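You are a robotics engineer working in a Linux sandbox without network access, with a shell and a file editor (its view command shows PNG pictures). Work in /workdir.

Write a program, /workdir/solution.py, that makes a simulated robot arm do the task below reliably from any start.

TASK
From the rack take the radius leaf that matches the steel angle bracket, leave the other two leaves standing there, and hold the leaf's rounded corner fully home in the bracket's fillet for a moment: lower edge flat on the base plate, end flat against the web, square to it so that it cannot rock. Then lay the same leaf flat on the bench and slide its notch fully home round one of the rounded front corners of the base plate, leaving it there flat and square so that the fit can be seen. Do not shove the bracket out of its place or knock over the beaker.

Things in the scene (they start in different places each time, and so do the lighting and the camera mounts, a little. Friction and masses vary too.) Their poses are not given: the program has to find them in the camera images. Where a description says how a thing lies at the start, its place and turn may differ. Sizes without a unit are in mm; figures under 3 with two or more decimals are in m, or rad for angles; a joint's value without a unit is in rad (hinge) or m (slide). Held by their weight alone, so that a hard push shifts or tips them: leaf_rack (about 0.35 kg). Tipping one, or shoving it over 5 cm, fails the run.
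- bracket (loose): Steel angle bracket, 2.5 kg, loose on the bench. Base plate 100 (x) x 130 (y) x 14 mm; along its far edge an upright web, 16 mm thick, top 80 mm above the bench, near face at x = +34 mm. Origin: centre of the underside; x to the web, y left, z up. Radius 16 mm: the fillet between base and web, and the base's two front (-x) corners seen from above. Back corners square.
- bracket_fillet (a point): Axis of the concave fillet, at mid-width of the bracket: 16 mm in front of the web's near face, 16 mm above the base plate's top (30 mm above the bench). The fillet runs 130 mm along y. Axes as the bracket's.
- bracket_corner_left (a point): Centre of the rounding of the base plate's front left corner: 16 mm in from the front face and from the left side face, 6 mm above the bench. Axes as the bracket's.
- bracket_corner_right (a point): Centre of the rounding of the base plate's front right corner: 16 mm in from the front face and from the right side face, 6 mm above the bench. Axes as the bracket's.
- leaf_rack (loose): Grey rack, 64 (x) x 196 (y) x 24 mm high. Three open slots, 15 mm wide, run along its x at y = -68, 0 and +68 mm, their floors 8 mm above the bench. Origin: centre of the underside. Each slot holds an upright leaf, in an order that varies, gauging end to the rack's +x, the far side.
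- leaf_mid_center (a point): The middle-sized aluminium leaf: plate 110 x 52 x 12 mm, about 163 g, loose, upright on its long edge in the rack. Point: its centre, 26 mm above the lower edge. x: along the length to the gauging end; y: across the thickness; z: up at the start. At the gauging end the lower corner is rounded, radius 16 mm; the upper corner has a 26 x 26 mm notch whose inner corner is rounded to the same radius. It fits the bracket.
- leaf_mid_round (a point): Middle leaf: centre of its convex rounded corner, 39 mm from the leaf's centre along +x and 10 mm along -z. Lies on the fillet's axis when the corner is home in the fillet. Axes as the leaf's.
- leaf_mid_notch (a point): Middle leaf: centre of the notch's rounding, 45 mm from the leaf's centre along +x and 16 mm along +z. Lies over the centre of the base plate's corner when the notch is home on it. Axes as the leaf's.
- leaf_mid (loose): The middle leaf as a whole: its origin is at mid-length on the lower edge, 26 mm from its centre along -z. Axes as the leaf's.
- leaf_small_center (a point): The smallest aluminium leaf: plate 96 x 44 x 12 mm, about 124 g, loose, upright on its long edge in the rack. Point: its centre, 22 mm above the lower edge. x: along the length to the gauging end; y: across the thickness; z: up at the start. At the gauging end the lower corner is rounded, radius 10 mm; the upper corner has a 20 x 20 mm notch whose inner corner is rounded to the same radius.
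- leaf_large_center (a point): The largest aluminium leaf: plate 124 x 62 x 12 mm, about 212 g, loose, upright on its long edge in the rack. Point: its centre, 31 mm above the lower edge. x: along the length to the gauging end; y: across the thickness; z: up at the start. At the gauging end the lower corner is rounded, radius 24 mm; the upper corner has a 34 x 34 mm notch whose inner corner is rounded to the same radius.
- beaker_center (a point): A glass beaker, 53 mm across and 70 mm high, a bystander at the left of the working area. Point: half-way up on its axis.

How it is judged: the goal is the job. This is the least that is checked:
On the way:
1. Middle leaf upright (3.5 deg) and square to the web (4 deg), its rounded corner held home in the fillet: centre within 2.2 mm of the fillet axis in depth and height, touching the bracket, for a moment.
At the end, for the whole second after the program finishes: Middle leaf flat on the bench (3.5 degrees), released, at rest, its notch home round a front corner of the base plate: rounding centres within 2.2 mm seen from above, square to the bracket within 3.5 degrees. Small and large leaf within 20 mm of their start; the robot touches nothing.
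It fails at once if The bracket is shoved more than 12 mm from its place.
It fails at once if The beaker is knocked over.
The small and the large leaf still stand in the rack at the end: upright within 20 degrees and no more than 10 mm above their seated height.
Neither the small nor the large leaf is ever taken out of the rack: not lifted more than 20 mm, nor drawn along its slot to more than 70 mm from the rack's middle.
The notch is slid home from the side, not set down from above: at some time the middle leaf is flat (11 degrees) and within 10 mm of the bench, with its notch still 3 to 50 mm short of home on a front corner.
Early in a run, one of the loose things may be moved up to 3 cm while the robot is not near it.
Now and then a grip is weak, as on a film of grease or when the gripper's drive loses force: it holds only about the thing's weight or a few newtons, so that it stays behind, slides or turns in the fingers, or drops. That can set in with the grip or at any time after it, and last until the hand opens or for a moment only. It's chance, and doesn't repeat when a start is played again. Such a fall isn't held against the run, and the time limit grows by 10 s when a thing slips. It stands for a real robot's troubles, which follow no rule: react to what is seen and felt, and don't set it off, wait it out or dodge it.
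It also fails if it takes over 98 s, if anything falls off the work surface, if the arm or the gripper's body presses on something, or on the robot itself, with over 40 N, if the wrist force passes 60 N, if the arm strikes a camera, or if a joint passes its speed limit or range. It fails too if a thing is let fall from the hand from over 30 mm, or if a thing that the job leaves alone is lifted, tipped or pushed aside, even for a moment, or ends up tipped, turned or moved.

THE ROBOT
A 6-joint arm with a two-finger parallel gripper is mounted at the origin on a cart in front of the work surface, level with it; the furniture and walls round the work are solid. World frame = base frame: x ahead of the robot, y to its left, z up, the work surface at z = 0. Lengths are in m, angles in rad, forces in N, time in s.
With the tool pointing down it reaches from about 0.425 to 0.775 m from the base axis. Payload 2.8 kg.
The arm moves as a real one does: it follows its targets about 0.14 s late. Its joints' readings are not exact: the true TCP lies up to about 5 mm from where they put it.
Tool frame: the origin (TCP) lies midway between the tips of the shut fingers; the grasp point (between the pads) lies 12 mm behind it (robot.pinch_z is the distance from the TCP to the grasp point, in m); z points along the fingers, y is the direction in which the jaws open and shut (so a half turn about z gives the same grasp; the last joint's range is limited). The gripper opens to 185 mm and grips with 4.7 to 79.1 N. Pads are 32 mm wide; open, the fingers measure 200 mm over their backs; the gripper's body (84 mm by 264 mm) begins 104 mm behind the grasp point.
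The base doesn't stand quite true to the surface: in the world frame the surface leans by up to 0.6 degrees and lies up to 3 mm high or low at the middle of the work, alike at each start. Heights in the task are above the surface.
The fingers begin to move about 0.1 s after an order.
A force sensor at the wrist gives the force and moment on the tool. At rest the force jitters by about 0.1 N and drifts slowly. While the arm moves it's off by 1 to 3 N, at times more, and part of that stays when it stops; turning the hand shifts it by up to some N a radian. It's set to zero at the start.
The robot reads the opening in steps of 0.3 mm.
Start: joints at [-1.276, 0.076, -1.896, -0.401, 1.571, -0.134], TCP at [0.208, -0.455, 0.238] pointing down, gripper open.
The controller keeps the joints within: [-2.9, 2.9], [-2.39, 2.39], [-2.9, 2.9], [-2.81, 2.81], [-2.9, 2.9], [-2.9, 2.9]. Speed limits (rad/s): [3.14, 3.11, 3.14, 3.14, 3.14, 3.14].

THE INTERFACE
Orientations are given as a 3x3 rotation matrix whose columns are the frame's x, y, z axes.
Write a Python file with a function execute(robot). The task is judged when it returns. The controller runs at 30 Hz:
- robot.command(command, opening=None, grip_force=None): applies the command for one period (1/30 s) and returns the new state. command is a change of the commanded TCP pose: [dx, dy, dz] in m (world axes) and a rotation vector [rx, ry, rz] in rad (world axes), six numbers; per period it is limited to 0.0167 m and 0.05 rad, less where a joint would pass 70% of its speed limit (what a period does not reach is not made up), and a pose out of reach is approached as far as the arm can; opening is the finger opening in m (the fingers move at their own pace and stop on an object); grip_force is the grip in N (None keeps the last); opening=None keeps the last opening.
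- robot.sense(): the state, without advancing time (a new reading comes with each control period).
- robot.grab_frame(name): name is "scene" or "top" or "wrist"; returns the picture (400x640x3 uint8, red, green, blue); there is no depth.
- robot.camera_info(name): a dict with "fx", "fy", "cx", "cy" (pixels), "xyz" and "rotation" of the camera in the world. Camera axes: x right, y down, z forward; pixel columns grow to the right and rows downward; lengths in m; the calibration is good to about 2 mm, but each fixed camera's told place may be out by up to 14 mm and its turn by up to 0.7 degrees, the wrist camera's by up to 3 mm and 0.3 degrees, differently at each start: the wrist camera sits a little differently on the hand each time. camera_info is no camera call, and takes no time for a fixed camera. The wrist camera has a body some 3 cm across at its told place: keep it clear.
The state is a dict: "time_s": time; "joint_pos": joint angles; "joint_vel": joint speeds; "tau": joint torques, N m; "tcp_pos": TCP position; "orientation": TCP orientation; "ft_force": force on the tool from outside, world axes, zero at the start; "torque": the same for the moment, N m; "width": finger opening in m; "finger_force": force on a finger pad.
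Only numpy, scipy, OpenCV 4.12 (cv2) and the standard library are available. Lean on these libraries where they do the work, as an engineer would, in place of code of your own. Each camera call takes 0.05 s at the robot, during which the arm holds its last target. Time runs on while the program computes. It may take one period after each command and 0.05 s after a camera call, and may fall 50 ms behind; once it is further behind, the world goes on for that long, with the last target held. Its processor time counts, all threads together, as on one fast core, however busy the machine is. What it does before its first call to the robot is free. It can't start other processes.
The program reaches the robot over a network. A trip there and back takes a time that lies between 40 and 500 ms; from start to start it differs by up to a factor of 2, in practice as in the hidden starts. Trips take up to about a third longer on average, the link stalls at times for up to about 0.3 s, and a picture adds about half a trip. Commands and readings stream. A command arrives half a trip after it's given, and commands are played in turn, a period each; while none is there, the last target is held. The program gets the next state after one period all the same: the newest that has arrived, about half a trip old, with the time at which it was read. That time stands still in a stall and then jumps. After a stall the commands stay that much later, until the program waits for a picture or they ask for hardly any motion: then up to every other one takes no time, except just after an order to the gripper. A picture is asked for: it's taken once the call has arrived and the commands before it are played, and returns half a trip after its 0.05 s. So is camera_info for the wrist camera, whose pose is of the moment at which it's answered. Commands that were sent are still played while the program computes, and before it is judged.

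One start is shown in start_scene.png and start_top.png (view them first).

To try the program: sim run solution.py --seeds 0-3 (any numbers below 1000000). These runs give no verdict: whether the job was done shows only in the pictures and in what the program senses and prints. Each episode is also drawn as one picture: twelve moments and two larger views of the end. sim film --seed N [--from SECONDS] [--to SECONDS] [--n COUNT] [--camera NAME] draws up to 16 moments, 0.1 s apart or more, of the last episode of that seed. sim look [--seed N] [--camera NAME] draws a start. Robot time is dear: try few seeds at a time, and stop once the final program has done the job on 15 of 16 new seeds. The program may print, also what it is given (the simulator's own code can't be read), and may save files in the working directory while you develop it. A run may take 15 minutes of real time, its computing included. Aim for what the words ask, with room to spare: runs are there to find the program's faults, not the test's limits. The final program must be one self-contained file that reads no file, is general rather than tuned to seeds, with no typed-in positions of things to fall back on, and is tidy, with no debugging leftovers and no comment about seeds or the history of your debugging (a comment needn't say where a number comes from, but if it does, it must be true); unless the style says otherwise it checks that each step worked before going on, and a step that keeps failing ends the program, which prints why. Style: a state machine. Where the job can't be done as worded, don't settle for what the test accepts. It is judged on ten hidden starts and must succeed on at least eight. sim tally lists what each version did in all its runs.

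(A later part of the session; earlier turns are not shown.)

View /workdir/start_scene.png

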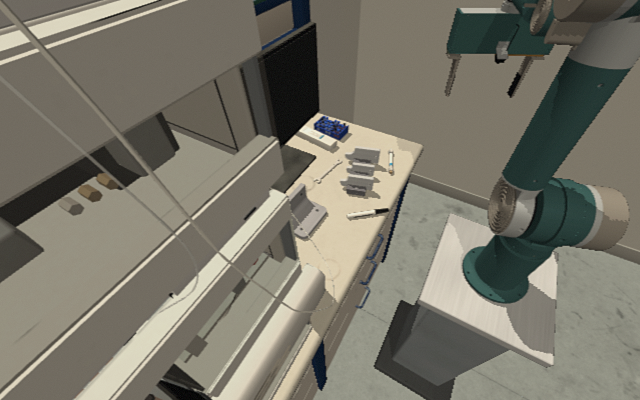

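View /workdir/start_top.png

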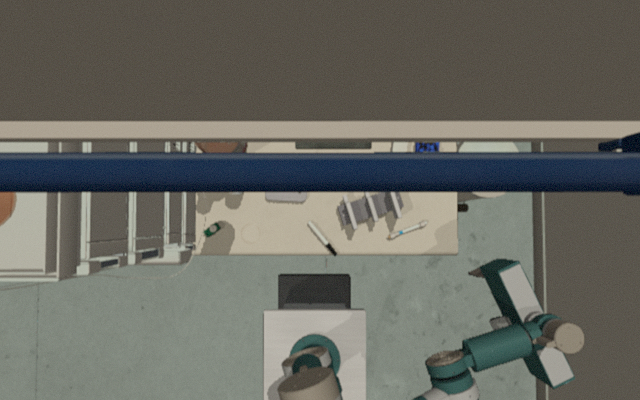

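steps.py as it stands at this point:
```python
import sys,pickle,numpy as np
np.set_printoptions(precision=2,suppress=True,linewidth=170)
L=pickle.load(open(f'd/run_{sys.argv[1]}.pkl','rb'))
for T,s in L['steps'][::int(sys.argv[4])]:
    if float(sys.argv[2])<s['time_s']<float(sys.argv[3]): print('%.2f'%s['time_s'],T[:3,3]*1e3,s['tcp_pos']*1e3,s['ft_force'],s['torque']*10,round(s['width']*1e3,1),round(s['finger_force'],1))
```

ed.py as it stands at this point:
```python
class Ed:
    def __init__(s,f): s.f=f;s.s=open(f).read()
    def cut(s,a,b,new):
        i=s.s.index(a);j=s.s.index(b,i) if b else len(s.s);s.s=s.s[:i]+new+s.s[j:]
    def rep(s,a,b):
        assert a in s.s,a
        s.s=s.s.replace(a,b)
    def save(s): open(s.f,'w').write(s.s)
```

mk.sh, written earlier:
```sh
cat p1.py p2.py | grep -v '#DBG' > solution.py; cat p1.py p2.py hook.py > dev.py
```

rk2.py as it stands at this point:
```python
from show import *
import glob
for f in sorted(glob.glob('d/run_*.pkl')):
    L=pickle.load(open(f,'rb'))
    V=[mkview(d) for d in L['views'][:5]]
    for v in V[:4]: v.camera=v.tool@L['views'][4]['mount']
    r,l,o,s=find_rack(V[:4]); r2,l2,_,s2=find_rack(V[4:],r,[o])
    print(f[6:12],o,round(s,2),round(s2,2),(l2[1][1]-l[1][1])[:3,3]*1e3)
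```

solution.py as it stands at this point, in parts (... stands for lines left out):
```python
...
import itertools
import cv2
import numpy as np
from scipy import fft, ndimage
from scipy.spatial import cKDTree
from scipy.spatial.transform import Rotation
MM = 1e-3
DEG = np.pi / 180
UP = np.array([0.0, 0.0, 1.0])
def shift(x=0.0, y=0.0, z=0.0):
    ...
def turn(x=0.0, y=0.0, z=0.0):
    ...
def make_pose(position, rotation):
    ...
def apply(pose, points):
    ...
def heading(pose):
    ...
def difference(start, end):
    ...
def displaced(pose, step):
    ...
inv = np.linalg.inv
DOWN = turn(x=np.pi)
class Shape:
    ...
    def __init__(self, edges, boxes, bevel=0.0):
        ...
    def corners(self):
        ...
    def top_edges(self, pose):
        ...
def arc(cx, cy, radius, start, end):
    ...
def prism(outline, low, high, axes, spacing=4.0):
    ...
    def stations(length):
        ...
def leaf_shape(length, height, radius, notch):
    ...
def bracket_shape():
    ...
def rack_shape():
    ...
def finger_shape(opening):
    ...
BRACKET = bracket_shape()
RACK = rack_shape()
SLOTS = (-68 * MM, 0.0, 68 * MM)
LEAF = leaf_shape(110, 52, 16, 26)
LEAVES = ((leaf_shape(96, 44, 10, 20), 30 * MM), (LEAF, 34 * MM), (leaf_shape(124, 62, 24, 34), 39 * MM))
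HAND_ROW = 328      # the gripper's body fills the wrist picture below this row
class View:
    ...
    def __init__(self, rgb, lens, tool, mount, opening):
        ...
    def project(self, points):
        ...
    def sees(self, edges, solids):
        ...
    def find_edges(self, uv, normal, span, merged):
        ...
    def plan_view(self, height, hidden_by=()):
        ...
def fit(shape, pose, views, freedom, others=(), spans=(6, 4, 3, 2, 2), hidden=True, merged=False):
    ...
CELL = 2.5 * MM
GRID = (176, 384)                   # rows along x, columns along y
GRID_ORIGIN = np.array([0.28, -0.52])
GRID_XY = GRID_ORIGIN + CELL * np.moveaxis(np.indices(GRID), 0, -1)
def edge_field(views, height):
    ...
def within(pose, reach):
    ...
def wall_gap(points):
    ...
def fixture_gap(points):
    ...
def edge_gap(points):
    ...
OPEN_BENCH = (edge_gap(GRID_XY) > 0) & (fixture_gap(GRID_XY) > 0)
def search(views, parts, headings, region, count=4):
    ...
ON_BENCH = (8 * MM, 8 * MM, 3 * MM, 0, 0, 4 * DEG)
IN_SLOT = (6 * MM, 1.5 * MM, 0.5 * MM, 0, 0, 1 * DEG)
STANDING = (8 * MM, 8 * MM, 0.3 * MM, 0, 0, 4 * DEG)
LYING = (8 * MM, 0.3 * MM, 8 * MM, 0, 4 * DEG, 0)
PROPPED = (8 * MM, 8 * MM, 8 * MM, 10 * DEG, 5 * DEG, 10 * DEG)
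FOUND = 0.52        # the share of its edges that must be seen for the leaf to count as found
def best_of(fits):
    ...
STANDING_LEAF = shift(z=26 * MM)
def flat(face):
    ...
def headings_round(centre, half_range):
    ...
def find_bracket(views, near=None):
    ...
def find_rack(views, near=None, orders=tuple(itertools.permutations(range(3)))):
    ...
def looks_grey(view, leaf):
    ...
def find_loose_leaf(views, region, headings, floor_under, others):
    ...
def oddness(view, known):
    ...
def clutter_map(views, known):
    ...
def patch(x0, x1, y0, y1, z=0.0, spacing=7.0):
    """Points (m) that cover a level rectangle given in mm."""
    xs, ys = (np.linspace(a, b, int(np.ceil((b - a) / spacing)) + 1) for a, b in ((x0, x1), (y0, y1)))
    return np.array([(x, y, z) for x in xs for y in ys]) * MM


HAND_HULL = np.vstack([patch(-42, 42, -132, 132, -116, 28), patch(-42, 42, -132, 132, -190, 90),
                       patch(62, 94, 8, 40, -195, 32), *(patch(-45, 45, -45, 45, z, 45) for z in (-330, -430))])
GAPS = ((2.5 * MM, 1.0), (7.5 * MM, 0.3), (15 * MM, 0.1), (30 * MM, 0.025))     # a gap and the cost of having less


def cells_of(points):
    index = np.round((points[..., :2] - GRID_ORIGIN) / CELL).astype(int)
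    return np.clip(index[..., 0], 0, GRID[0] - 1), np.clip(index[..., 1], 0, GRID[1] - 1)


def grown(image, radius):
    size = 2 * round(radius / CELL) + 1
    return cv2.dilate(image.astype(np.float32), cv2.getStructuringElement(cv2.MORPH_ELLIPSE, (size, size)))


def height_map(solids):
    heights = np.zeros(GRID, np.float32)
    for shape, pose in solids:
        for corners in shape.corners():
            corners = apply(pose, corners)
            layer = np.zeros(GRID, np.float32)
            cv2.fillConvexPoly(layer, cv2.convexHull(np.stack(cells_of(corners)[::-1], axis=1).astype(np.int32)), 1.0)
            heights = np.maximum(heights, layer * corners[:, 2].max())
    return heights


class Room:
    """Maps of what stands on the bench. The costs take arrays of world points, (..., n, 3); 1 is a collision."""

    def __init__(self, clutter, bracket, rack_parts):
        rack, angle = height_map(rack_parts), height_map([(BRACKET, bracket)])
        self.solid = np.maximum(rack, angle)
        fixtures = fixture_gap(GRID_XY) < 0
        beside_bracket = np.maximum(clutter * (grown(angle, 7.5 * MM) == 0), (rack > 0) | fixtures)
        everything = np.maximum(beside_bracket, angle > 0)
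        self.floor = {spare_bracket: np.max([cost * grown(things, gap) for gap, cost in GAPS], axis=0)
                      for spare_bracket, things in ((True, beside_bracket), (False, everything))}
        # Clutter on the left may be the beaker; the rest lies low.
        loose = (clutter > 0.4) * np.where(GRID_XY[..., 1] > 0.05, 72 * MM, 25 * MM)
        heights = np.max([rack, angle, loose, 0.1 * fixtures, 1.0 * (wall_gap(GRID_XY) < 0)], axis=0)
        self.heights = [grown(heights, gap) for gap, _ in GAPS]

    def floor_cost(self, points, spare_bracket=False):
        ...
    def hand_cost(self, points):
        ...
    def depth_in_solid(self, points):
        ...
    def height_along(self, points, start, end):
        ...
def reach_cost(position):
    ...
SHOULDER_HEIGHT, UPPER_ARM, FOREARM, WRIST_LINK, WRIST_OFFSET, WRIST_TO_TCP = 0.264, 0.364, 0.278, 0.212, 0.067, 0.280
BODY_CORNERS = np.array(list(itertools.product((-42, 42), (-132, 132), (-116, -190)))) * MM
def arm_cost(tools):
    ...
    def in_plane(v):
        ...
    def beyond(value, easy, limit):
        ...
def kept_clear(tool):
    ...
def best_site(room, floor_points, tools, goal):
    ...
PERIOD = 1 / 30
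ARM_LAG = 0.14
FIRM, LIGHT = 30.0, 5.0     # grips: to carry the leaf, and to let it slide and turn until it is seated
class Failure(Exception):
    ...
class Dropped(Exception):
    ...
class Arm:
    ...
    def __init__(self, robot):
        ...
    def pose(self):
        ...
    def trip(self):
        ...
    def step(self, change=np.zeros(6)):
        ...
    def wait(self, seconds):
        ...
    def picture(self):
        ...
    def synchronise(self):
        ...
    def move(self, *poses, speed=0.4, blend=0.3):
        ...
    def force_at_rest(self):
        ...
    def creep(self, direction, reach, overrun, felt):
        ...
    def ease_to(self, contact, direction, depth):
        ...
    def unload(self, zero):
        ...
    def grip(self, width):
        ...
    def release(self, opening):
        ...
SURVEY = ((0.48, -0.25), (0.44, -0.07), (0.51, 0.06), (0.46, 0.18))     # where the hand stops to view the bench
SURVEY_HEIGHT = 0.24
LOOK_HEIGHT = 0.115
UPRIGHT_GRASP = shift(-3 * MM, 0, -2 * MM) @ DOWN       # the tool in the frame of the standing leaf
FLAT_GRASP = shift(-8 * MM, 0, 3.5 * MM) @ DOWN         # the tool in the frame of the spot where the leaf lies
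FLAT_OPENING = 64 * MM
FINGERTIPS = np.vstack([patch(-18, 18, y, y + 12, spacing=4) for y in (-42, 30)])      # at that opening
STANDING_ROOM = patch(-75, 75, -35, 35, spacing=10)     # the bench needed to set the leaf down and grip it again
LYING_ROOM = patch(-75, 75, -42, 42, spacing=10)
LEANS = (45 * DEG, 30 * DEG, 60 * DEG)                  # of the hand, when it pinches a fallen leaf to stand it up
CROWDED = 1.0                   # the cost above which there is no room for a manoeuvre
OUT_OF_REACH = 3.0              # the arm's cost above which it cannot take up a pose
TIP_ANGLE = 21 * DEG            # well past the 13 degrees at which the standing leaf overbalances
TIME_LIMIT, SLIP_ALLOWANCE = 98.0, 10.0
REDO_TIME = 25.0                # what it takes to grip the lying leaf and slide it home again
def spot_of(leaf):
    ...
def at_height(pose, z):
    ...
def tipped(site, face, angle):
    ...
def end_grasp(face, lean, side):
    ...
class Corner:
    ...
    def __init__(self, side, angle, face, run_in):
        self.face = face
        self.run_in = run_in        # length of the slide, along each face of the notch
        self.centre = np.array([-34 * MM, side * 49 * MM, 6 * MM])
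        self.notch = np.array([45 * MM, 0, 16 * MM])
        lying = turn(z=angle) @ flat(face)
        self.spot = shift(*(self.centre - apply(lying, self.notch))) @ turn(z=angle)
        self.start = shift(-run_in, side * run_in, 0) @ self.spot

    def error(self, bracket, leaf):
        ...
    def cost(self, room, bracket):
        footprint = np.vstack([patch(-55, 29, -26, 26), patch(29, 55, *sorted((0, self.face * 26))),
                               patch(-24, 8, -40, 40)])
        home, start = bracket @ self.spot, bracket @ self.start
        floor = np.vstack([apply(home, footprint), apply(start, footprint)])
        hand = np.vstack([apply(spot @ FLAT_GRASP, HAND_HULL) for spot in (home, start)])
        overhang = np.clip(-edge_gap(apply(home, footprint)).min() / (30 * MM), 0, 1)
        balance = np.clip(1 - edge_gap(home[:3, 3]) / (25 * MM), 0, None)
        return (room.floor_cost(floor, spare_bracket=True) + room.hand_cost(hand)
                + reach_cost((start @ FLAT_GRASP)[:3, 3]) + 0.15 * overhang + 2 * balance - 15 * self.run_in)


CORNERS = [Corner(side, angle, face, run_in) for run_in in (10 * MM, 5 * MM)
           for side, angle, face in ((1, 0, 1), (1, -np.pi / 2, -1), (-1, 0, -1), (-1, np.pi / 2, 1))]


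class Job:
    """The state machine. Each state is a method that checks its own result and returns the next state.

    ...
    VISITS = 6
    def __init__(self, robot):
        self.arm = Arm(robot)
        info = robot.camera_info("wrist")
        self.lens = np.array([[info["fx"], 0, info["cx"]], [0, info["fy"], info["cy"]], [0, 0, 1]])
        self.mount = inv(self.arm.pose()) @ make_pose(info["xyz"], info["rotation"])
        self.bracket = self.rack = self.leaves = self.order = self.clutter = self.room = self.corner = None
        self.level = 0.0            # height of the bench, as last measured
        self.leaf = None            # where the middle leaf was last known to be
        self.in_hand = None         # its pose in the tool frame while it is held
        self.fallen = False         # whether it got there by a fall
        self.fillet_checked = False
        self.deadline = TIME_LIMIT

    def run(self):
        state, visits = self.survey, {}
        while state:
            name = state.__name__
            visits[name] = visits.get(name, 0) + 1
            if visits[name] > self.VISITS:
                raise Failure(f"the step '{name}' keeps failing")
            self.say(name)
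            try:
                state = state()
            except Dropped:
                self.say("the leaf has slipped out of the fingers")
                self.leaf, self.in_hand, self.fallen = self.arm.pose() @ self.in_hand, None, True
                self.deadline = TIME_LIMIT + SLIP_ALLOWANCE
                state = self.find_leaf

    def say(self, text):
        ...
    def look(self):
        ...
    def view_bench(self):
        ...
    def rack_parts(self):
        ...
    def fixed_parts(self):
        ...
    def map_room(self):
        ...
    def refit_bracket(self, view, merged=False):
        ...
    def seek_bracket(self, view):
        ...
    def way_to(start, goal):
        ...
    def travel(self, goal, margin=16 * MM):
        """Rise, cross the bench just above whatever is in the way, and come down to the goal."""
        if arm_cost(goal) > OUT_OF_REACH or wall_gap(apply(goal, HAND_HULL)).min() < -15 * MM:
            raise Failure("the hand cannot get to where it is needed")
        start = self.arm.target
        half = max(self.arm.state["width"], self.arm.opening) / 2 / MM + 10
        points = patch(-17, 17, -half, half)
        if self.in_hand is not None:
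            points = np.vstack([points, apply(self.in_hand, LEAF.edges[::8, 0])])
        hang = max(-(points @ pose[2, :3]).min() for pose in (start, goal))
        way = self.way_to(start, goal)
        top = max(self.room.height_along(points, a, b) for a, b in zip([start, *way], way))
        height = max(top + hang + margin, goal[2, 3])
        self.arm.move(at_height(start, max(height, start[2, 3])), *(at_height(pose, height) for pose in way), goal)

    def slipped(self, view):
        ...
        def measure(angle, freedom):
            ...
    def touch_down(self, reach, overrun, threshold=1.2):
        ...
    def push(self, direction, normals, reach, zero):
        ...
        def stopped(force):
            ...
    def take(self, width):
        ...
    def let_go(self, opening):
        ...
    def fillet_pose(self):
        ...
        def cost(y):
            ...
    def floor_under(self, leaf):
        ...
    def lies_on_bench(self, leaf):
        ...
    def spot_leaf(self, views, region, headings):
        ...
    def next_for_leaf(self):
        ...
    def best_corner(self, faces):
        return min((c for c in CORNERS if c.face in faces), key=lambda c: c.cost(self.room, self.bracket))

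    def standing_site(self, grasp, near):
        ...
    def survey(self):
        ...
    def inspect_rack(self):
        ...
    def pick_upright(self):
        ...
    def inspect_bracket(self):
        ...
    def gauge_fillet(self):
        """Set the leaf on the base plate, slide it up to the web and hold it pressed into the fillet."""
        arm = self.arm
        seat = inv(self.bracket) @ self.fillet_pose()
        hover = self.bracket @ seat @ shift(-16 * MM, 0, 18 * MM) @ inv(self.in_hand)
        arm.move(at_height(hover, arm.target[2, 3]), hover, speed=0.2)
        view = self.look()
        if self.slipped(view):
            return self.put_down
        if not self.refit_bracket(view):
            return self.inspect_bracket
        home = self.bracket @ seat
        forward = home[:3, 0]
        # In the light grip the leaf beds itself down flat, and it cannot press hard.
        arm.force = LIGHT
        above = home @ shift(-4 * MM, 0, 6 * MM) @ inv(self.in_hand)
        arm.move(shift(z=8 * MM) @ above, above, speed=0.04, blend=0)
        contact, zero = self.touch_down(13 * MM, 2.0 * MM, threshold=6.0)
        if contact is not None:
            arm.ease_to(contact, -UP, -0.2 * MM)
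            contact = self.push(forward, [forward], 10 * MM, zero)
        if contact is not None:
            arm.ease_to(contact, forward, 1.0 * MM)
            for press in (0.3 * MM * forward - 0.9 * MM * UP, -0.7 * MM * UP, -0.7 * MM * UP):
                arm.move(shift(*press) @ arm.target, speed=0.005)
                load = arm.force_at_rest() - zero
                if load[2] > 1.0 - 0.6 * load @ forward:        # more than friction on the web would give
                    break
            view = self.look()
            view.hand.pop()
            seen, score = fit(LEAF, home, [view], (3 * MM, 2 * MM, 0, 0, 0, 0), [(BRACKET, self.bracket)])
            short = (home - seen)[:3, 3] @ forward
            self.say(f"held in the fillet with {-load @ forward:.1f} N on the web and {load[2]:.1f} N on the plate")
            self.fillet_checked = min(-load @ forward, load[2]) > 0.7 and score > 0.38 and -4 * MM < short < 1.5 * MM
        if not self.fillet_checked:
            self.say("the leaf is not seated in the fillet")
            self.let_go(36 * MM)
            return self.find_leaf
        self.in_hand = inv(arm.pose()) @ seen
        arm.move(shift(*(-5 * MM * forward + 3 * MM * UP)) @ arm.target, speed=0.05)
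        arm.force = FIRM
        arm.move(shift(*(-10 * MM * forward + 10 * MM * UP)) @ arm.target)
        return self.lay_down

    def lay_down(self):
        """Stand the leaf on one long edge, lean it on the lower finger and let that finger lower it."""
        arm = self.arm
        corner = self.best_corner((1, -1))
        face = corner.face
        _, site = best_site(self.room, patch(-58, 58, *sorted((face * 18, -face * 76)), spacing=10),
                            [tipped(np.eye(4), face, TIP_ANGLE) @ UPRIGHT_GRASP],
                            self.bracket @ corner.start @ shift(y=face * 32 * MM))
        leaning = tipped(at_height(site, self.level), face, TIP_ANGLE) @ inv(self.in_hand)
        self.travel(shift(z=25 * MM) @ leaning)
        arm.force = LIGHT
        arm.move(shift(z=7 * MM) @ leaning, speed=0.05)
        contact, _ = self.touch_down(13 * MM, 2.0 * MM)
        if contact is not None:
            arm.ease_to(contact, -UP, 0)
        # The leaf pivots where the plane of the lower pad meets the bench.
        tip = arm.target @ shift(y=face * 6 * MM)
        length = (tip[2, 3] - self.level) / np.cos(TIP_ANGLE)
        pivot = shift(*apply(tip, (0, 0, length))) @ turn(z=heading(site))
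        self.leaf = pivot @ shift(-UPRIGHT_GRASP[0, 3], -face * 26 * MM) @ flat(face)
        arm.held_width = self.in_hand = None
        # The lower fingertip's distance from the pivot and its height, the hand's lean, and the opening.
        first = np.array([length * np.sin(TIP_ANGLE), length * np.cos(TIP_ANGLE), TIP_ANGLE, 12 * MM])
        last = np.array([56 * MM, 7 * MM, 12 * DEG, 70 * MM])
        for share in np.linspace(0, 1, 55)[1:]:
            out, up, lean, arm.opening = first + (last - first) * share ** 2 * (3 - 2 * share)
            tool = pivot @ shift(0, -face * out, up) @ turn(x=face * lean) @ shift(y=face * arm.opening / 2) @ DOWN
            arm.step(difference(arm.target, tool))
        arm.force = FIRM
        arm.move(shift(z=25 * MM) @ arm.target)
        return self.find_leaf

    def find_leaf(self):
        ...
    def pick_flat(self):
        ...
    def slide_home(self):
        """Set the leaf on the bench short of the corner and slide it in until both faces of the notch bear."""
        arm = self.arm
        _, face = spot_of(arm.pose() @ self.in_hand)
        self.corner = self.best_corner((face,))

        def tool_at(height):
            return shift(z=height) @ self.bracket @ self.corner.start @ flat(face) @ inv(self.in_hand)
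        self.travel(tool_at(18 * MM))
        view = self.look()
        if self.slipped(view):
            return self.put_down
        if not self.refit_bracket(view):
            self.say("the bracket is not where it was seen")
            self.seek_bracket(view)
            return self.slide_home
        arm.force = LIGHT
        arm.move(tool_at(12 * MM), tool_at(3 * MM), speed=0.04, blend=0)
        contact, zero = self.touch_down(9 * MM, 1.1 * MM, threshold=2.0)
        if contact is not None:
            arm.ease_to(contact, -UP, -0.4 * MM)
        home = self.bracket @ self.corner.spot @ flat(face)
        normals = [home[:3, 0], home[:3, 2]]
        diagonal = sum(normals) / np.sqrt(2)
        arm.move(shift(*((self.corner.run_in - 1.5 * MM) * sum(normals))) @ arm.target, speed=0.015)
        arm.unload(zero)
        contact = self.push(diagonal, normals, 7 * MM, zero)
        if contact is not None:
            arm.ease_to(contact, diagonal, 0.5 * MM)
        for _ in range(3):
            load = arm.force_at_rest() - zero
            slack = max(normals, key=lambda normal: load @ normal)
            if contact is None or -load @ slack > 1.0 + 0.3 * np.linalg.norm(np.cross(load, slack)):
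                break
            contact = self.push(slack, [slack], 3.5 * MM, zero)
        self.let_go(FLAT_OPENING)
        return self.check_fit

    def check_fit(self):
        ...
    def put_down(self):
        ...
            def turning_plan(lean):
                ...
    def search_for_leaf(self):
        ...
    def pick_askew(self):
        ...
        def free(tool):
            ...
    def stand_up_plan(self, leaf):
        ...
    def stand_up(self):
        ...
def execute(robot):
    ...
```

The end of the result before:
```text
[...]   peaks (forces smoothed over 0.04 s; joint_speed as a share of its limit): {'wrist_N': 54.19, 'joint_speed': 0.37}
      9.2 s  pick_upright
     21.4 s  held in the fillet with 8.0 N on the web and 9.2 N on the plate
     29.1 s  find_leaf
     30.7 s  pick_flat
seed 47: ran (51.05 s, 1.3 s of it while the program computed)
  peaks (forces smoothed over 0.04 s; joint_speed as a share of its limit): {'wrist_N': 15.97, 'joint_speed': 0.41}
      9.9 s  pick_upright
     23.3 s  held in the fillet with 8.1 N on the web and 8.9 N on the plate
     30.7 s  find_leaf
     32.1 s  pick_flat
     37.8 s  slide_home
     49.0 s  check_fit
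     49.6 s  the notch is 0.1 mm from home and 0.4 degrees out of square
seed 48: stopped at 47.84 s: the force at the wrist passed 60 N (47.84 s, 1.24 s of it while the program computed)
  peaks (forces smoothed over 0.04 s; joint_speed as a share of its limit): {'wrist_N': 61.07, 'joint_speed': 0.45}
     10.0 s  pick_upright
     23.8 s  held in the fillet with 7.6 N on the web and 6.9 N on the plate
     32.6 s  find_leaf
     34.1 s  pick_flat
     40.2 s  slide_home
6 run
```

```bash
cd /workdir && sim film --seed 46 --from 25 --to 31.7 --n 8 --camera scene; sim film --seed 48 --from 41 --to 47.8 --n 8 --camera wrist;  python3 - <<'E'
import cv2,glob,os,numpy as np
g=lambda p:cv2.imread(max(glob.glob(p),key=os.path.getmtime))
a,b,c=g('pics/part_*_46.png'),g('pics/part_*_48.png'),g('pics/film_*_46.png')[675:]
cv2.imwrite('m.png',np.vstack([a,c,b]))
E
sim run dev.py --seeds 46,48 | grep -v drawn
```

View /workdir/m.png

```text
picture: /workdir/pics/part_51_46.png
picture: /workdir/pics/part_52_48.png
seed 46: stopped at 31.74 s: the arm or the gripper's body pressed on something with over 40 N (gripper body/arm wrist3 on monitor_c0) (31.74 s, 1.26 s of it while the program computed)
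  peaks (forces smoothed over 0.04 s; joint_speed as a share of its limit): {'wrist_N': 40.34, 'joint_speed': 0.41}
  printed:
    tag 369759
      0.0 s  survey
        [469.87 105.27  -3.99] 14.1 0.76 [ 477.59 -171.98   -5.88] 0.69 trip 0.19
      6.5 s  inspect_rack
        [ 477.04 -172.37   -1.23] 0.78 [ 456.82 -107.86   32.92]
      9.2 s  pick_upright
     11.6 s  inspect_bracket
       in hand [ 0.13 -0.06  1.97] 0.84 turned 0.0 0.84 29.9
        [468.81 105.77   1.24] 14.1 0.73
     13.4 s  gauge_fillet
       in hand [ 0.04 -0.05  2.11] 0.84 turned 0.0 0.84 29.9
       bracket [467.62 105.74   0.7 ] 14.1 0.71
       touch down [ 6.86 38.99] [-2.42  0.15  9.75]
       push 5.6362966522682125 [1.86 0.5 ]
     21.4 s  held in the fillet with 7.6 N on the web and 8.4 N on the plate
       short -0.9284076398299457 0.81
     21.9 s  lay_down
        corners [0.02, 0.49, 1.18, 1.44, 0.08, 0.58, 1.17, 1.41]
       site [618. 142.   0.] -89.99999999999999 0.26
       touch down [ 4.81 27.51] [-0.64  0.31  2.15]
     29.2 s  find_leaf
       fits [([595.0, 142.0, 7.0], [0.0, 1.0, 0.0], -90, 0.78), ([595.0, 142.0, 7.0], [0.0, -1.0, 0.0], -90, 0.53), ([544.0, 152.0, 7.0], [-0.0, 1.0, 0.0], -90, 0.47)]
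     30.8 s  pick_flat
seed 48: stopped at 48.21 s: the force at the wrist passed 60 N (48.21 s, 1.24 s of it while the program computed)
  peaks (forces smoothed over 0.04 s; joint_speed as a share of its limit): {'wrist_N': 60.53, 'joint_speed': 0.45}
  printed:
    tag 400192
      0.0 s  survey
        [515.55 -16.39  -3.25] 4.8 0.71 [ 404.37 -236.34   -4.57] 0.76 trip 0.3
      7.3 s  inspect_rack
        [ 403.84 -236.24   -1.8 ] 0.75 [ 413.01 -169.56   32.39]
     10.2 s  pick_upright
     12.6 s  inspect_bracket
       in hand [-1.4  -0.07 -0.19] 0.78 turned 3.2 0.83 30.0
        [514.42 -16.06   0.41] 4.6 0.82
     14.4 s  gauge_fillet
       in hand [-0.95 -0.08  1.49] 0.84 turned 6.3 0.84 30.0
       bracket [512.79 -15.57   0.48] 4.7 0.74
       touch down [ 6.76 38.95] [-2.    0.3   9.32]
       push 5.937628300239817 [1.77 0.36]
     24.2 s  held in the fillet with 7.4 N on the web and 6.9 N on the plate
       short -1.8937560326980922 0.79
     24.7 s  lay_down
        corners [2.96, 1.27, 1.48, 1.5, 3.14, 1.29, 1.56, 1.35]
       site [418. 142.   0.] -89.99999999999999 0.06
       touch down [ 6.64 24.82] [-0.63 -0.26  2.26]
     33.1 s  find_leaf
       fits [([436.0, 143.0, 6.0], [-0.0, -1.0, 0.0], -90, 0.73), ([436.0, 143.0, 6.0], [0.0, 1.0, 0.0], -91, 0.5), ([436.0, 96.0, 6.0], [0.0, 1.0, 0.0], -89, 0.45)]
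     34.6 s  pick_flat
       touch down [4.28 0.07] [-4.63 -1.09  5.21]
     40.8 s  slide_home
        corners [2.96, 1.27, 1.48, 1.5, 3.14, 1.29, 1.56, 1.35]
       in hand [ 0.19 -0.02 -0.3 ] 0.85 turned 1.6 0.88 30.0
       bracket [513.8  -14.07  -1.44] 5.0 0.9
       touch down [ 5.56 -0.4 ] [-4.35 -2.03  4.55]
2 run
```

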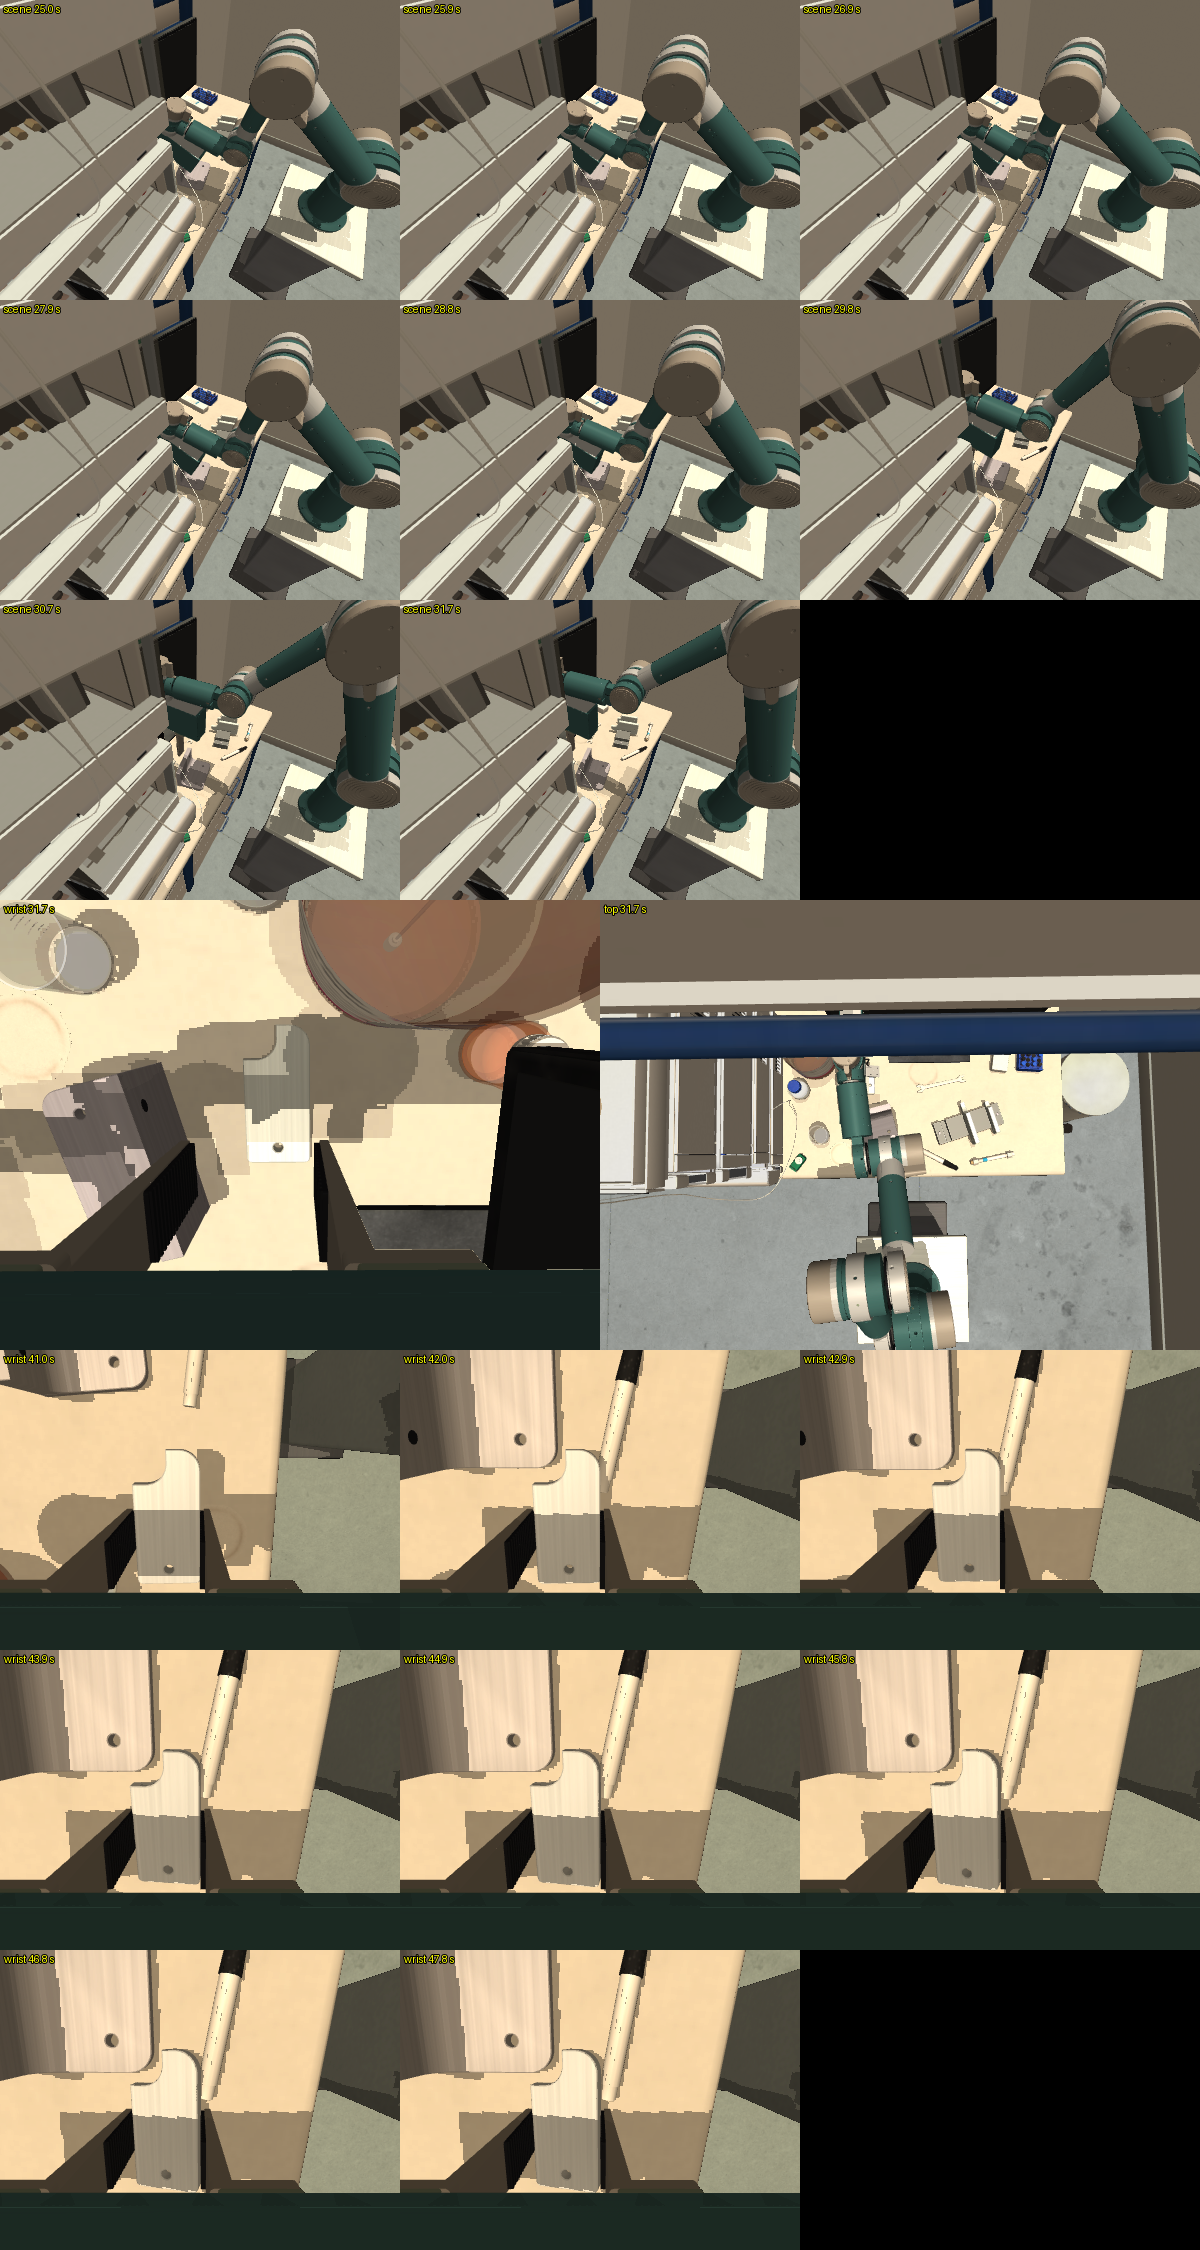

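```bash
cd /workdir && python3 steps.py 400192 43 49 4; python3 maps.py 400192 369759; cat maps.py
```

View /workdir/m.png

```text
43.04 [444.03  92.56  16.54] [443.87  92.08  22.74] [-0.55 -0.73 -2.42] [ 0.37 -0.63 -0.12] 52.1 4.6
43.14 [444.24  92.96  14.16] [443.81  92.07  22.5 ] [-0.77 -0.51 -1.97] [ 0.36 -0.22 -0.07] 52.1 5.0
43.30 [444.24  92.96  11.82] [444.22  92.1   20.21] [-0.55 -0.06 -2.  ] [ 0.23 -0.35 -0.12] 52.1 5.0
43.42 [444.24  92.96   7.49] [444.43  92.1   16.83] [ 0.03 -0.18  0.07] [ 0.37 -0.97 -0.05] 52.1 5.0
43.56 [444.24  92.96   5.16] [444.67  92.13  14.3 ] [-0.35 -0.02  0.62] [ 0.64  0.39 -0.19] 52.1 5.0
43.70 [444.24  92.96   5.16] [444.97  92.41  11.65] [ 0.05 -0.13  0.71] [ 0.88 -0.75 -0.05] 52.1 5.0
43.83 [444.24  92.96   5.16] [445.79  92.77   8.44] [ 0.59 -1.47  8.11] [-1.66 -2.1  -0.13] 52.4 5.1
43.98 [444.24  92.96   5.16] [445.86  92.79   6.56] [ 0.32 -1.24  8.43] [-2.17 -2.17  0.06] 52.6 5.1
44.08 [444.24  92.96   5.16] [445.9   92.79   6.47] [-0.28 -1.53  8.91] [-2.41 -0.64  0.17] 52.6 5.1
44.23 [444.24  92.96   5.07] [445.9   92.79   6.49] [-0.21 -1.41  8.57] [-2.34 -0.57  0.21] 52.6 5.1
44.37 [444.24  92.96   4.73] [445.91  92.79   6.49] [-0.22 -1.53  8.71] [-2.42 -0.59  0.22] 52.6 5.1
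44.48 [444.24  92.96   4.39] [445.91  92.79   6.49] [-0.32 -1.58  8.58] [-2.51 -0.47  0.19] 52.6 5.1
44.64 [444.24  92.96   4.05] [445.97  92.81   6.38] [-0.95 -0.91 10.13] [-1.28  1.19  0.44] 52.6 5.1
44.77 [444.24  92.96   3.7 ] [446.    92.81   6.11] [-0.41 -1.11  9.08] [-1.45 -0.07  0.23] 52.6 5.1
44.90 [444.24  92.96   3.36] [446.04  92.8    5.78] [ 0.14 -1.43  8.3 ] [-2.11 -1.52  0.03] 52.6 5.0
45.03 [444.24  92.96   3.02] [446.09  92.8    5.44] [ 0.19 -1.15  8.06] [-2.26 -1.96  0.04] 52.6 5.0
45.17 [444.24  92.96   2.68] [446.14  92.81   5.09] [ 0.32 -1.59  8.21] [-2.33 -1.81  0.14] 52.6 5.0
45.30 [444.24  92.96   2.34] [446.19  92.8    4.79] [ 0.51 -1.88  7.95] [-2.56 -1.85 -0.  ] 52.6 5.0
45.44 [444.24  92.96   1.99] [446.24  92.82   4.48] [ 0.25 -1.41  8.67] [-1.96 -1.28  0.2 ] 52.9 5.0
45.57 [444.24  92.96   1.65] [446.28  92.81   4.18] [ 0.32 -1.38  8.3 ] [-1.85 -1.81  0.14] 52.9 5.0
45.68 [444.24  92.96   1.31] [446.33  92.82   3.9 ] [ 0.57 -1.69  8.11] [-2.46 -2.19 -0.08] 52.9 5.0
45.83 [444.24  92.96   0.97] [446.13  92.82   3.46] [ 1.39 -0.76  7.31] [-0.83 -4.46  0.09] 52.9 5.0
45.97 [444.24  92.96   0.63] [446.14  92.81   3.1 ] [ 1.37 -0.93  7.14] [-1.41 -4.49  0.06] 52.9 5.0
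46.10 [444.24  92.96   0.28] [446.12  92.82   2.75] [ 1.09 -0.84  8.16] [-1.23 -3.41  0.11] 52.9 5.0
46.24 [444.24  92.96  -0.06] [446.1   92.81   2.37] [ 1.25 -1.1   7.1 ] [-1.32 -4.23  0.04] 52.9 5.0
46.36 [444.24  92.96  -0.4 ] [446.09  92.81   2.06] [ 1.07 -1.12  7.74] [-1.33 -3.77  0.08] 52.9 5.0
46.47 [444.24  92.96  -0.74] [446.1   92.82   1.8 ] [ 1.   -1.24  6.96] [-1.23 -4.23 -0.07] 52.9 5.0
46.62 [444.24  92.96  -1.08] [446.09  92.81   1.4 ] [ 1.08 -1.11  7.01] [-1.2  -4.37  0.01] 52.9 5.0
46.77 [444.24  92.96  -1.43] [446.11  92.81   1.03] [ 1.01 -1.06  7.26] [-1.22 -3.95 -0.12] 52.9 5.0
46.87 [444.24  92.96  -1.77] [446.11  92.81   0.77] [ 1.22 -1.24  7.23] [-1.13 -4.37 -0.08] 52.9 5.0
47.03 [444.24  92.96  -2.11] [445.14  92.88  -0.35] [ 0.47 -0.61  4.31] [-0.23 -4.98 -0.24] 52.9 5.1
47.17 [444.24  92.96  -0.  ] [445.21  92.9   -0.42] [-4.2  -3.58 13.16] [-6.06  4.98 -0.67] 52.9 10.4
47.27 [444.53  92.72  -0.  ] [445.25  92.9   -0.47] [-7.86 -3.92 18.94] [-6.99 13.01 -0.71] 52.9 14.2
47.44 [445.3   92.08  -0.  ] [445.29  92.9   -0.52] [-11.6   -3.76  25.35] [-6.19 20.38 -0.51] 52.6 18.5
47.57 [446.42  91.13  -0.  ] [445.19  92.9   -0.43] [-0.54 -2.45 10.23] [-3.67 -3.4  -0.71] 52.9 8.5
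47.70 [447.77  90.    -0.  ] [445.02  92.88  -0.41] [ 5.19 -2.24  7.91] [ -3.05 -18.14  -1.2 ] 53.2 5.4
47.83 [449.21  88.79  -0.  ] [445.05  92.84  -0.44] [ 2.28 -3.26 13.71] [ -4.93 -11.91  -1.31] 52.9 9.5
47.98 [450.62  87.6   -0.  ] [445.24  92.77  -0.46] [-10.64  -3.38  28.  ] [-5.05 16.61 -1.57] 52.9 21.9
48.06 [451.58  86.8   -0.  ] [445.33  92.7   -0.48] [-18.7    0.13  37.5 ] [ 3.58 34.89 -0.87] 52.6 29.7
import sys,pickle
from solution import *
ims=[]
for t in sys.argv[1:]:
    L=pickle.load(open(f'd/run_{t}.pkl','rb'));W=L['views'];bg=np.zeros(GRID+(3,),np.float32)
    for k in (2,1,0,3):
        d=W[k];p,m=View(d['rgb'],d['lens'],d['tool'],W[4]['mount'],d['width']).plan_view(0);bg[m]=p[m]
    bg=cv2.cvtColor(np.clip(bg/[1,2,2]+[0,128,128],0,255).astype(np.uint8),cv2.COLOR_LAB2BGR)
    c=np.dstack([(L['clutter']*255).astype(np.uint8)]*3);o=[]
    for im in (bg,c):
        im=cv2.resize(im,None,fx=2.4,fy=2.4)
        for cn,col in zip(CORNERS,[(0,0,255),(0,255,0),(255,100,0),(0,255,255)]):
            for q in apply(L['bracket']@cn.spot@flat(cn.face),LEAF.edges[::3,0]): cv2.circle(im,tuple((((q[:2]-GRID_ORIGIN)/CELL+.5)*2.4).astype(int)[::-1].tolist()),0,col)
        o.append(im[::-1,::-1])
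    ims.append(np.hstack(o))
cv2.imwrite('m.png',np.vstack(ims))
```

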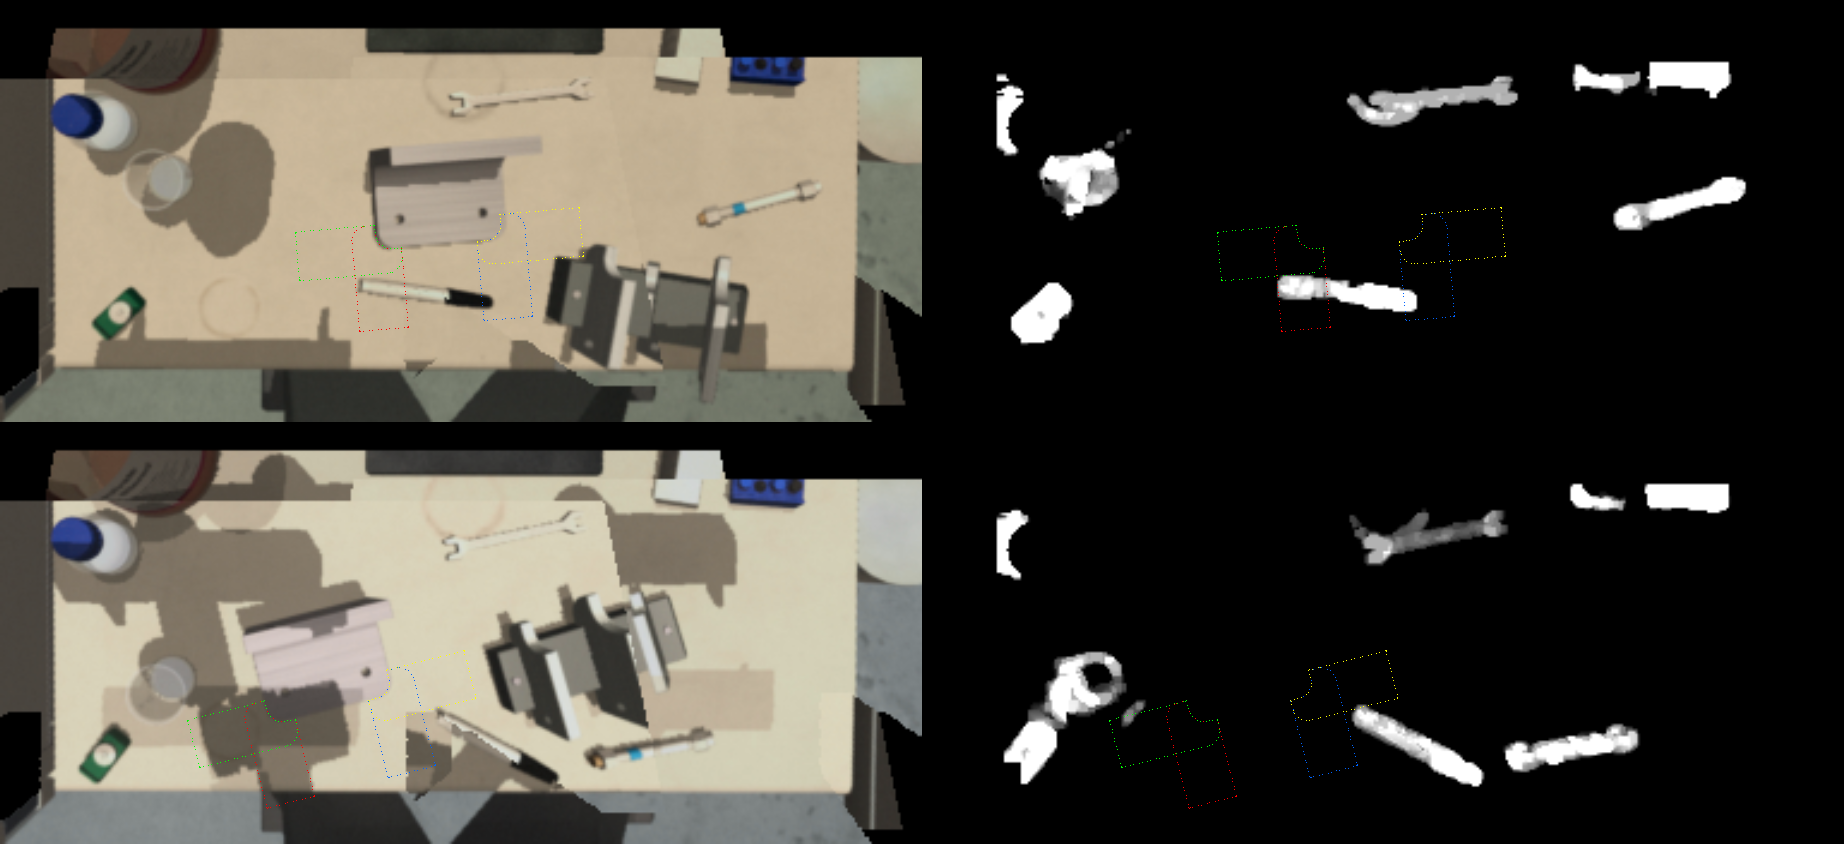

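```bash
cd /workdir && python3 - <<'E'
from ed import Ed
e=Ed('p2.py')
e.rep('''# a gap and the cost of having less
''','''# a gap and the cost of having less
OVERLAPS = ((0.0, 1.7), (-2.5 * MM, 3.0))       # the clutter map errs on the large side, so overlaps are graded too
''')
e.rep('''    size = 2 * round(radius / CELL) + 1
    return cv2.dilate(image.astype(np.float32), cv2.getStructuringElement(cv2.MORPH_ELLIPSE, (size, size)))''',
'''    size = 2 * round(abs(radius) / CELL) + 1
    disc = cv2.getStructuringElement(cv2.MORPH_ELLIPSE, (size, size))
    return (cv2.dilate if radius >= 0 else cv2.erode)(image.astype(np.float32), disc)''')
e.rep('for gap, cost in GAPS], axis=0)\n                      for spare','for gap, cost in GAPS + OVERLAPS], axis=0)\n                      for spare')
e.rep('1 is a collision."""','1 is a near miss."""')
e.rep('''        self.run_in = run_in        # length of the slide, along each face of the notch
''','''        self.run_in = np.array(run_in) * MM     # length of the slide, along the leaf and across it
''')
e.rep('''        self.start = shift(-run_in, side * run_in, 0) @ self.spot
''','''        self.start = self.spot @ shift(-self.run_in[0], face * self.run_in[1], 0)
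''')
e.rep('''+ 0.15 * overhang + 2 * balance - 15 * self.run_in)''','''+ 0.15 * overhang + 2 * balance - 15 * self.run_in.min())''')
e.rep('balance = np.clip(1 - edge_gap(home[:3, 3]) / (25 * MM), 0, None)','''balance = np.clip(1 - min(edge_gap(home[:3, 3]), edge_gap(start[:3, 3]) + 10 * MM) / (25 * MM), 0, None)''')
e.rep('for run_in in (10 * MM, 5 * MM)','for run_in in ((10, 10), (5, 5), (28, 2.5), (2.5, 28))')
e.rep('''        arm.move(tool_at(12 * MM), tool_at(3 * MM), speed=0.04, blend=0)
        contact, zero = self.touch_down(9 * MM, 1.1 * MM, threshold=2.0)
        if contact is not None:
            arm.ease_to(contact, -UP, -0.4 * MM)
''','''        in_air = arm.state["ft_force"]
        arm.move(tool_at(12 * MM), tool_at(5.5 * MM), speed=0.04, blend=0)
        contact, zero = self.touch_down(12 * MM, 1.1 * MM, threshold=2.0, in_air=in_air)
''') if 0 else None
e.rep('''        arm.force = LIGHT
        arm.move(tool_at(12 * MM), tool_at(3 * MM), speed=0.04, blend=0)
        contact, zero = self.touch_down(9 * MM, 1.1 * MM, threshold=2.0)
        if contact is not None:
            arm.ease_to(contact, -UP, -0.4 * MM)
''','''        arm.force, zero = LIGHT, arm.state["ft_force"]
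        arm.move(tool_at(12 * MM), tool_at(5.5 * MM), speed=0.04, blend=0)
        if arm.force_at_rest()[2] - zero[2] > 4.0:
            self.say("something is in the way under the leaf")
            self.corners.remove(self.corner)
            arm.force = FIRM
            return self.put_down
        zero = arm.state["ft_force"]
        contact = arm.creep(-UP, 12 * MM, 1.1 * MM, lambda force: force[2] - zero[2] > 2.2)
        print("   touch", None if contact is None else (contact[2, 3] - tool_at(0)[2, 3]) / MM) #DBG
        if contact is not None:
            arm.ease_to(contact, -UP, -0.4 * MM)
        arm.wait(0)
        if arm.state["finger_force"] > 1.2 * LIGHT:     # the leaf has slid up, and the fingertips are on the bench
            arm.unload(zero)
''')
e.rep('''        arm.move(shift(*((self.corner.run_in - 1.5 * MM) * sum(normals))) @ arm.target, speed=0.015)''',
'''        arm.move(shift(*((self.corner.run_in - 1.5 * MM) @ normals)) @ arm.target, speed=0.018)''')
e.rep('''        self.deadline = TIME_LIMIT
''','''        self.corners = list(CORNERS)    # the ways round a corner that have not been found blocked
        self.deadline = TIME_LIMIT
''')
e.rep('return min((c for c in CORNERS if c.face in faces)','return min((c for c in self.corners if c.face in faces)')
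e.rep('''[tipped(np.eye(4), face, TIP_ANGLE) @ UPRIGHT_GRASP],
''','''[tipped(np.eye(4), face, TIP_ANGLE) @ UPRIGHT_GRASP, shift(y=-face * 22 * MM) @ FLAT_GRASP],
''')
e.rep('.min() < -15 * MM','.min() < -10 * MM')
e.save()
E
sh mk.sh; cat > co.py <<'E'
import pickle,glob,numpy as np,time
from solution import *
np.set_printoptions(precision=2,suppress=True,linewidth=200)
for c in CORNERS[:4]: print((c.start-c.spot)[:2,3]*1e3)
for f in sorted(glob.glob('d/run_*.pkl')):
    L=pickle.load(open(f,'rb'));rack=L['rack']
    room=Room(L['clutter'],L['bracket'],[(RACK,rack),(LEAVES[0][0],rack@shift(0,.068,.03)),(LEAVES[2][0],rack@shift(0,-.068,.039))])
    t=time.time();C=np.array([c.cost(room,L['bracket']) for c in CORNERS]); i=C.argmin();co=CORNERS[i];t=time.time()-t
    face=co.face
    cost, site = best_site(room, patch(-58, 58, *sorted((face * 18, -face * 76)), spacing=10),[tipped(np.eye(4), face, TIP_ANGLE) @ UPRIGHT_GRASP, shift(y=-face * 22 * MM) @ FLAT_GRASP],L['bracket'] @ co.start @ shift(y=face * 32 * MM))
    print(f[6:12],i%4,co.run_in*1e3,C[i].round(2),C[i%4::4],'site',round(cost,2),site[:2,3],round(heading(site)/DEG),round(t,3))
E
python3 co.py
```

```text
[-10.  10.]
[-10.  10.]
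[-10. -10.]
[-10. -10.]
369759 0 [10. 10.] 0.02 [0.02 0.08 0.46 0.46] site 0.47 [0.48 0.02] 15 0.004
372502 3 [5. 5.] 0.23 [1.66 0.23 0.27 4.67] site 0.1 [ 0.51 -0.17] 30 0.004
377717 2 [10. 10.] 0.42 [0.42 0.45 1.23 0.91] site 0.15 [ 0.51 -0.11] 60 0.004
377753 3 [10. 10.] 0.0 [0.   0.04 0.16 0.23] site 0.19 [0.58 0.09] 0 0.004
378363 3 [10. 10.] -0.05 [-0.05  0.    0.06  3.46] site 0.18 [ 0.43 -0.04] 0 0.004
379673 3 [10. 10.] -0.15 [-0.15 -0.07 -0.04 -0.04] site 0.05 [0.42 0.07] 90 0.004
379727 1 [10. 10.] -0.15 [-0.15 -0.07  0.04 -0.04] site 0.29 [0.57 0.01] 45 0.004
380976 2 [10. 10.] 1.52 [1.52 1.6  3.17 1.63] site 0.17 [0.52 0.01] 90 0.004
381314 3 [10. 10.] -0.15 [-0.15 -0.07 -0.04 -0.01] site 0.05 [ 0.43 -0.03] 90 0.004
384097 2 [10. 10.] -0.15 [-0.15 -0.07 -0.01 -0.04] site 0.1 [ 0.47 -0.08] 15 0.004
385167 2 [5. 5.] 0.03 [0.17 0.03 0.07 5.8 ] site 0.18 [0.54 0.1 ] 15 0.004
389045 0 [10. 10.] -0.15 [-0.15 -0.07 -0.02 -0.04] site 0.04 [0.46 0.22] 0 0.004
389978 1 [5. 5.] 0.34 [2.13 0.34 3.93 5.06] site 0.33 [ 0.44 -0.33] -90 0.004
393402 0 [10. 10.] -0.15 [-0.15 -0.07 -0.03 -0.01] site 0.15 [0.52 0.2 ] 30 0.004
396080 3 [5. 5.] 0.0 [0.   0.   1.77 0.31] site 0.13 [0.42 0.1 ] 15 0.004
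397259 0 [10. 10.] -0.15 [-0.15 -0.07 -0.01 -0.04] site 0.03 [0.43 0.17] 0 0.004
398998 1 [10. 10.] -0.15 [-0.15 -0.07 -0.04  0.05] site 0.03 [0.43 0.13] -90 0.004
400192 1 [28.   2.5] 2.84 [4.56 3.24 2.84 5.8 ] site 0.05 [0.42 0.14] -90 0.004
404712 1 [ 2.5 28. ] 0.5 [3.52 1.8  6.78 0.5 ] site 0.1 [0.39 0.14] -75 0.004
407983 3 [10. 10.] -0.13 [-0.13 -0.07 -0.04  0.04] site 0.05 [0.44 0.04] 90 0.004
410442 0 [5. 5.] 0.7 [1.05 0.7  2.28 2.66] site 0.2 [0.58 0.09] 0 0.004
411153 3 [28.   2.5] 1.12 [1.23 1.69 1.12 5.69] site 0.08 [ 0.44 -0.02] 75 0.004
```

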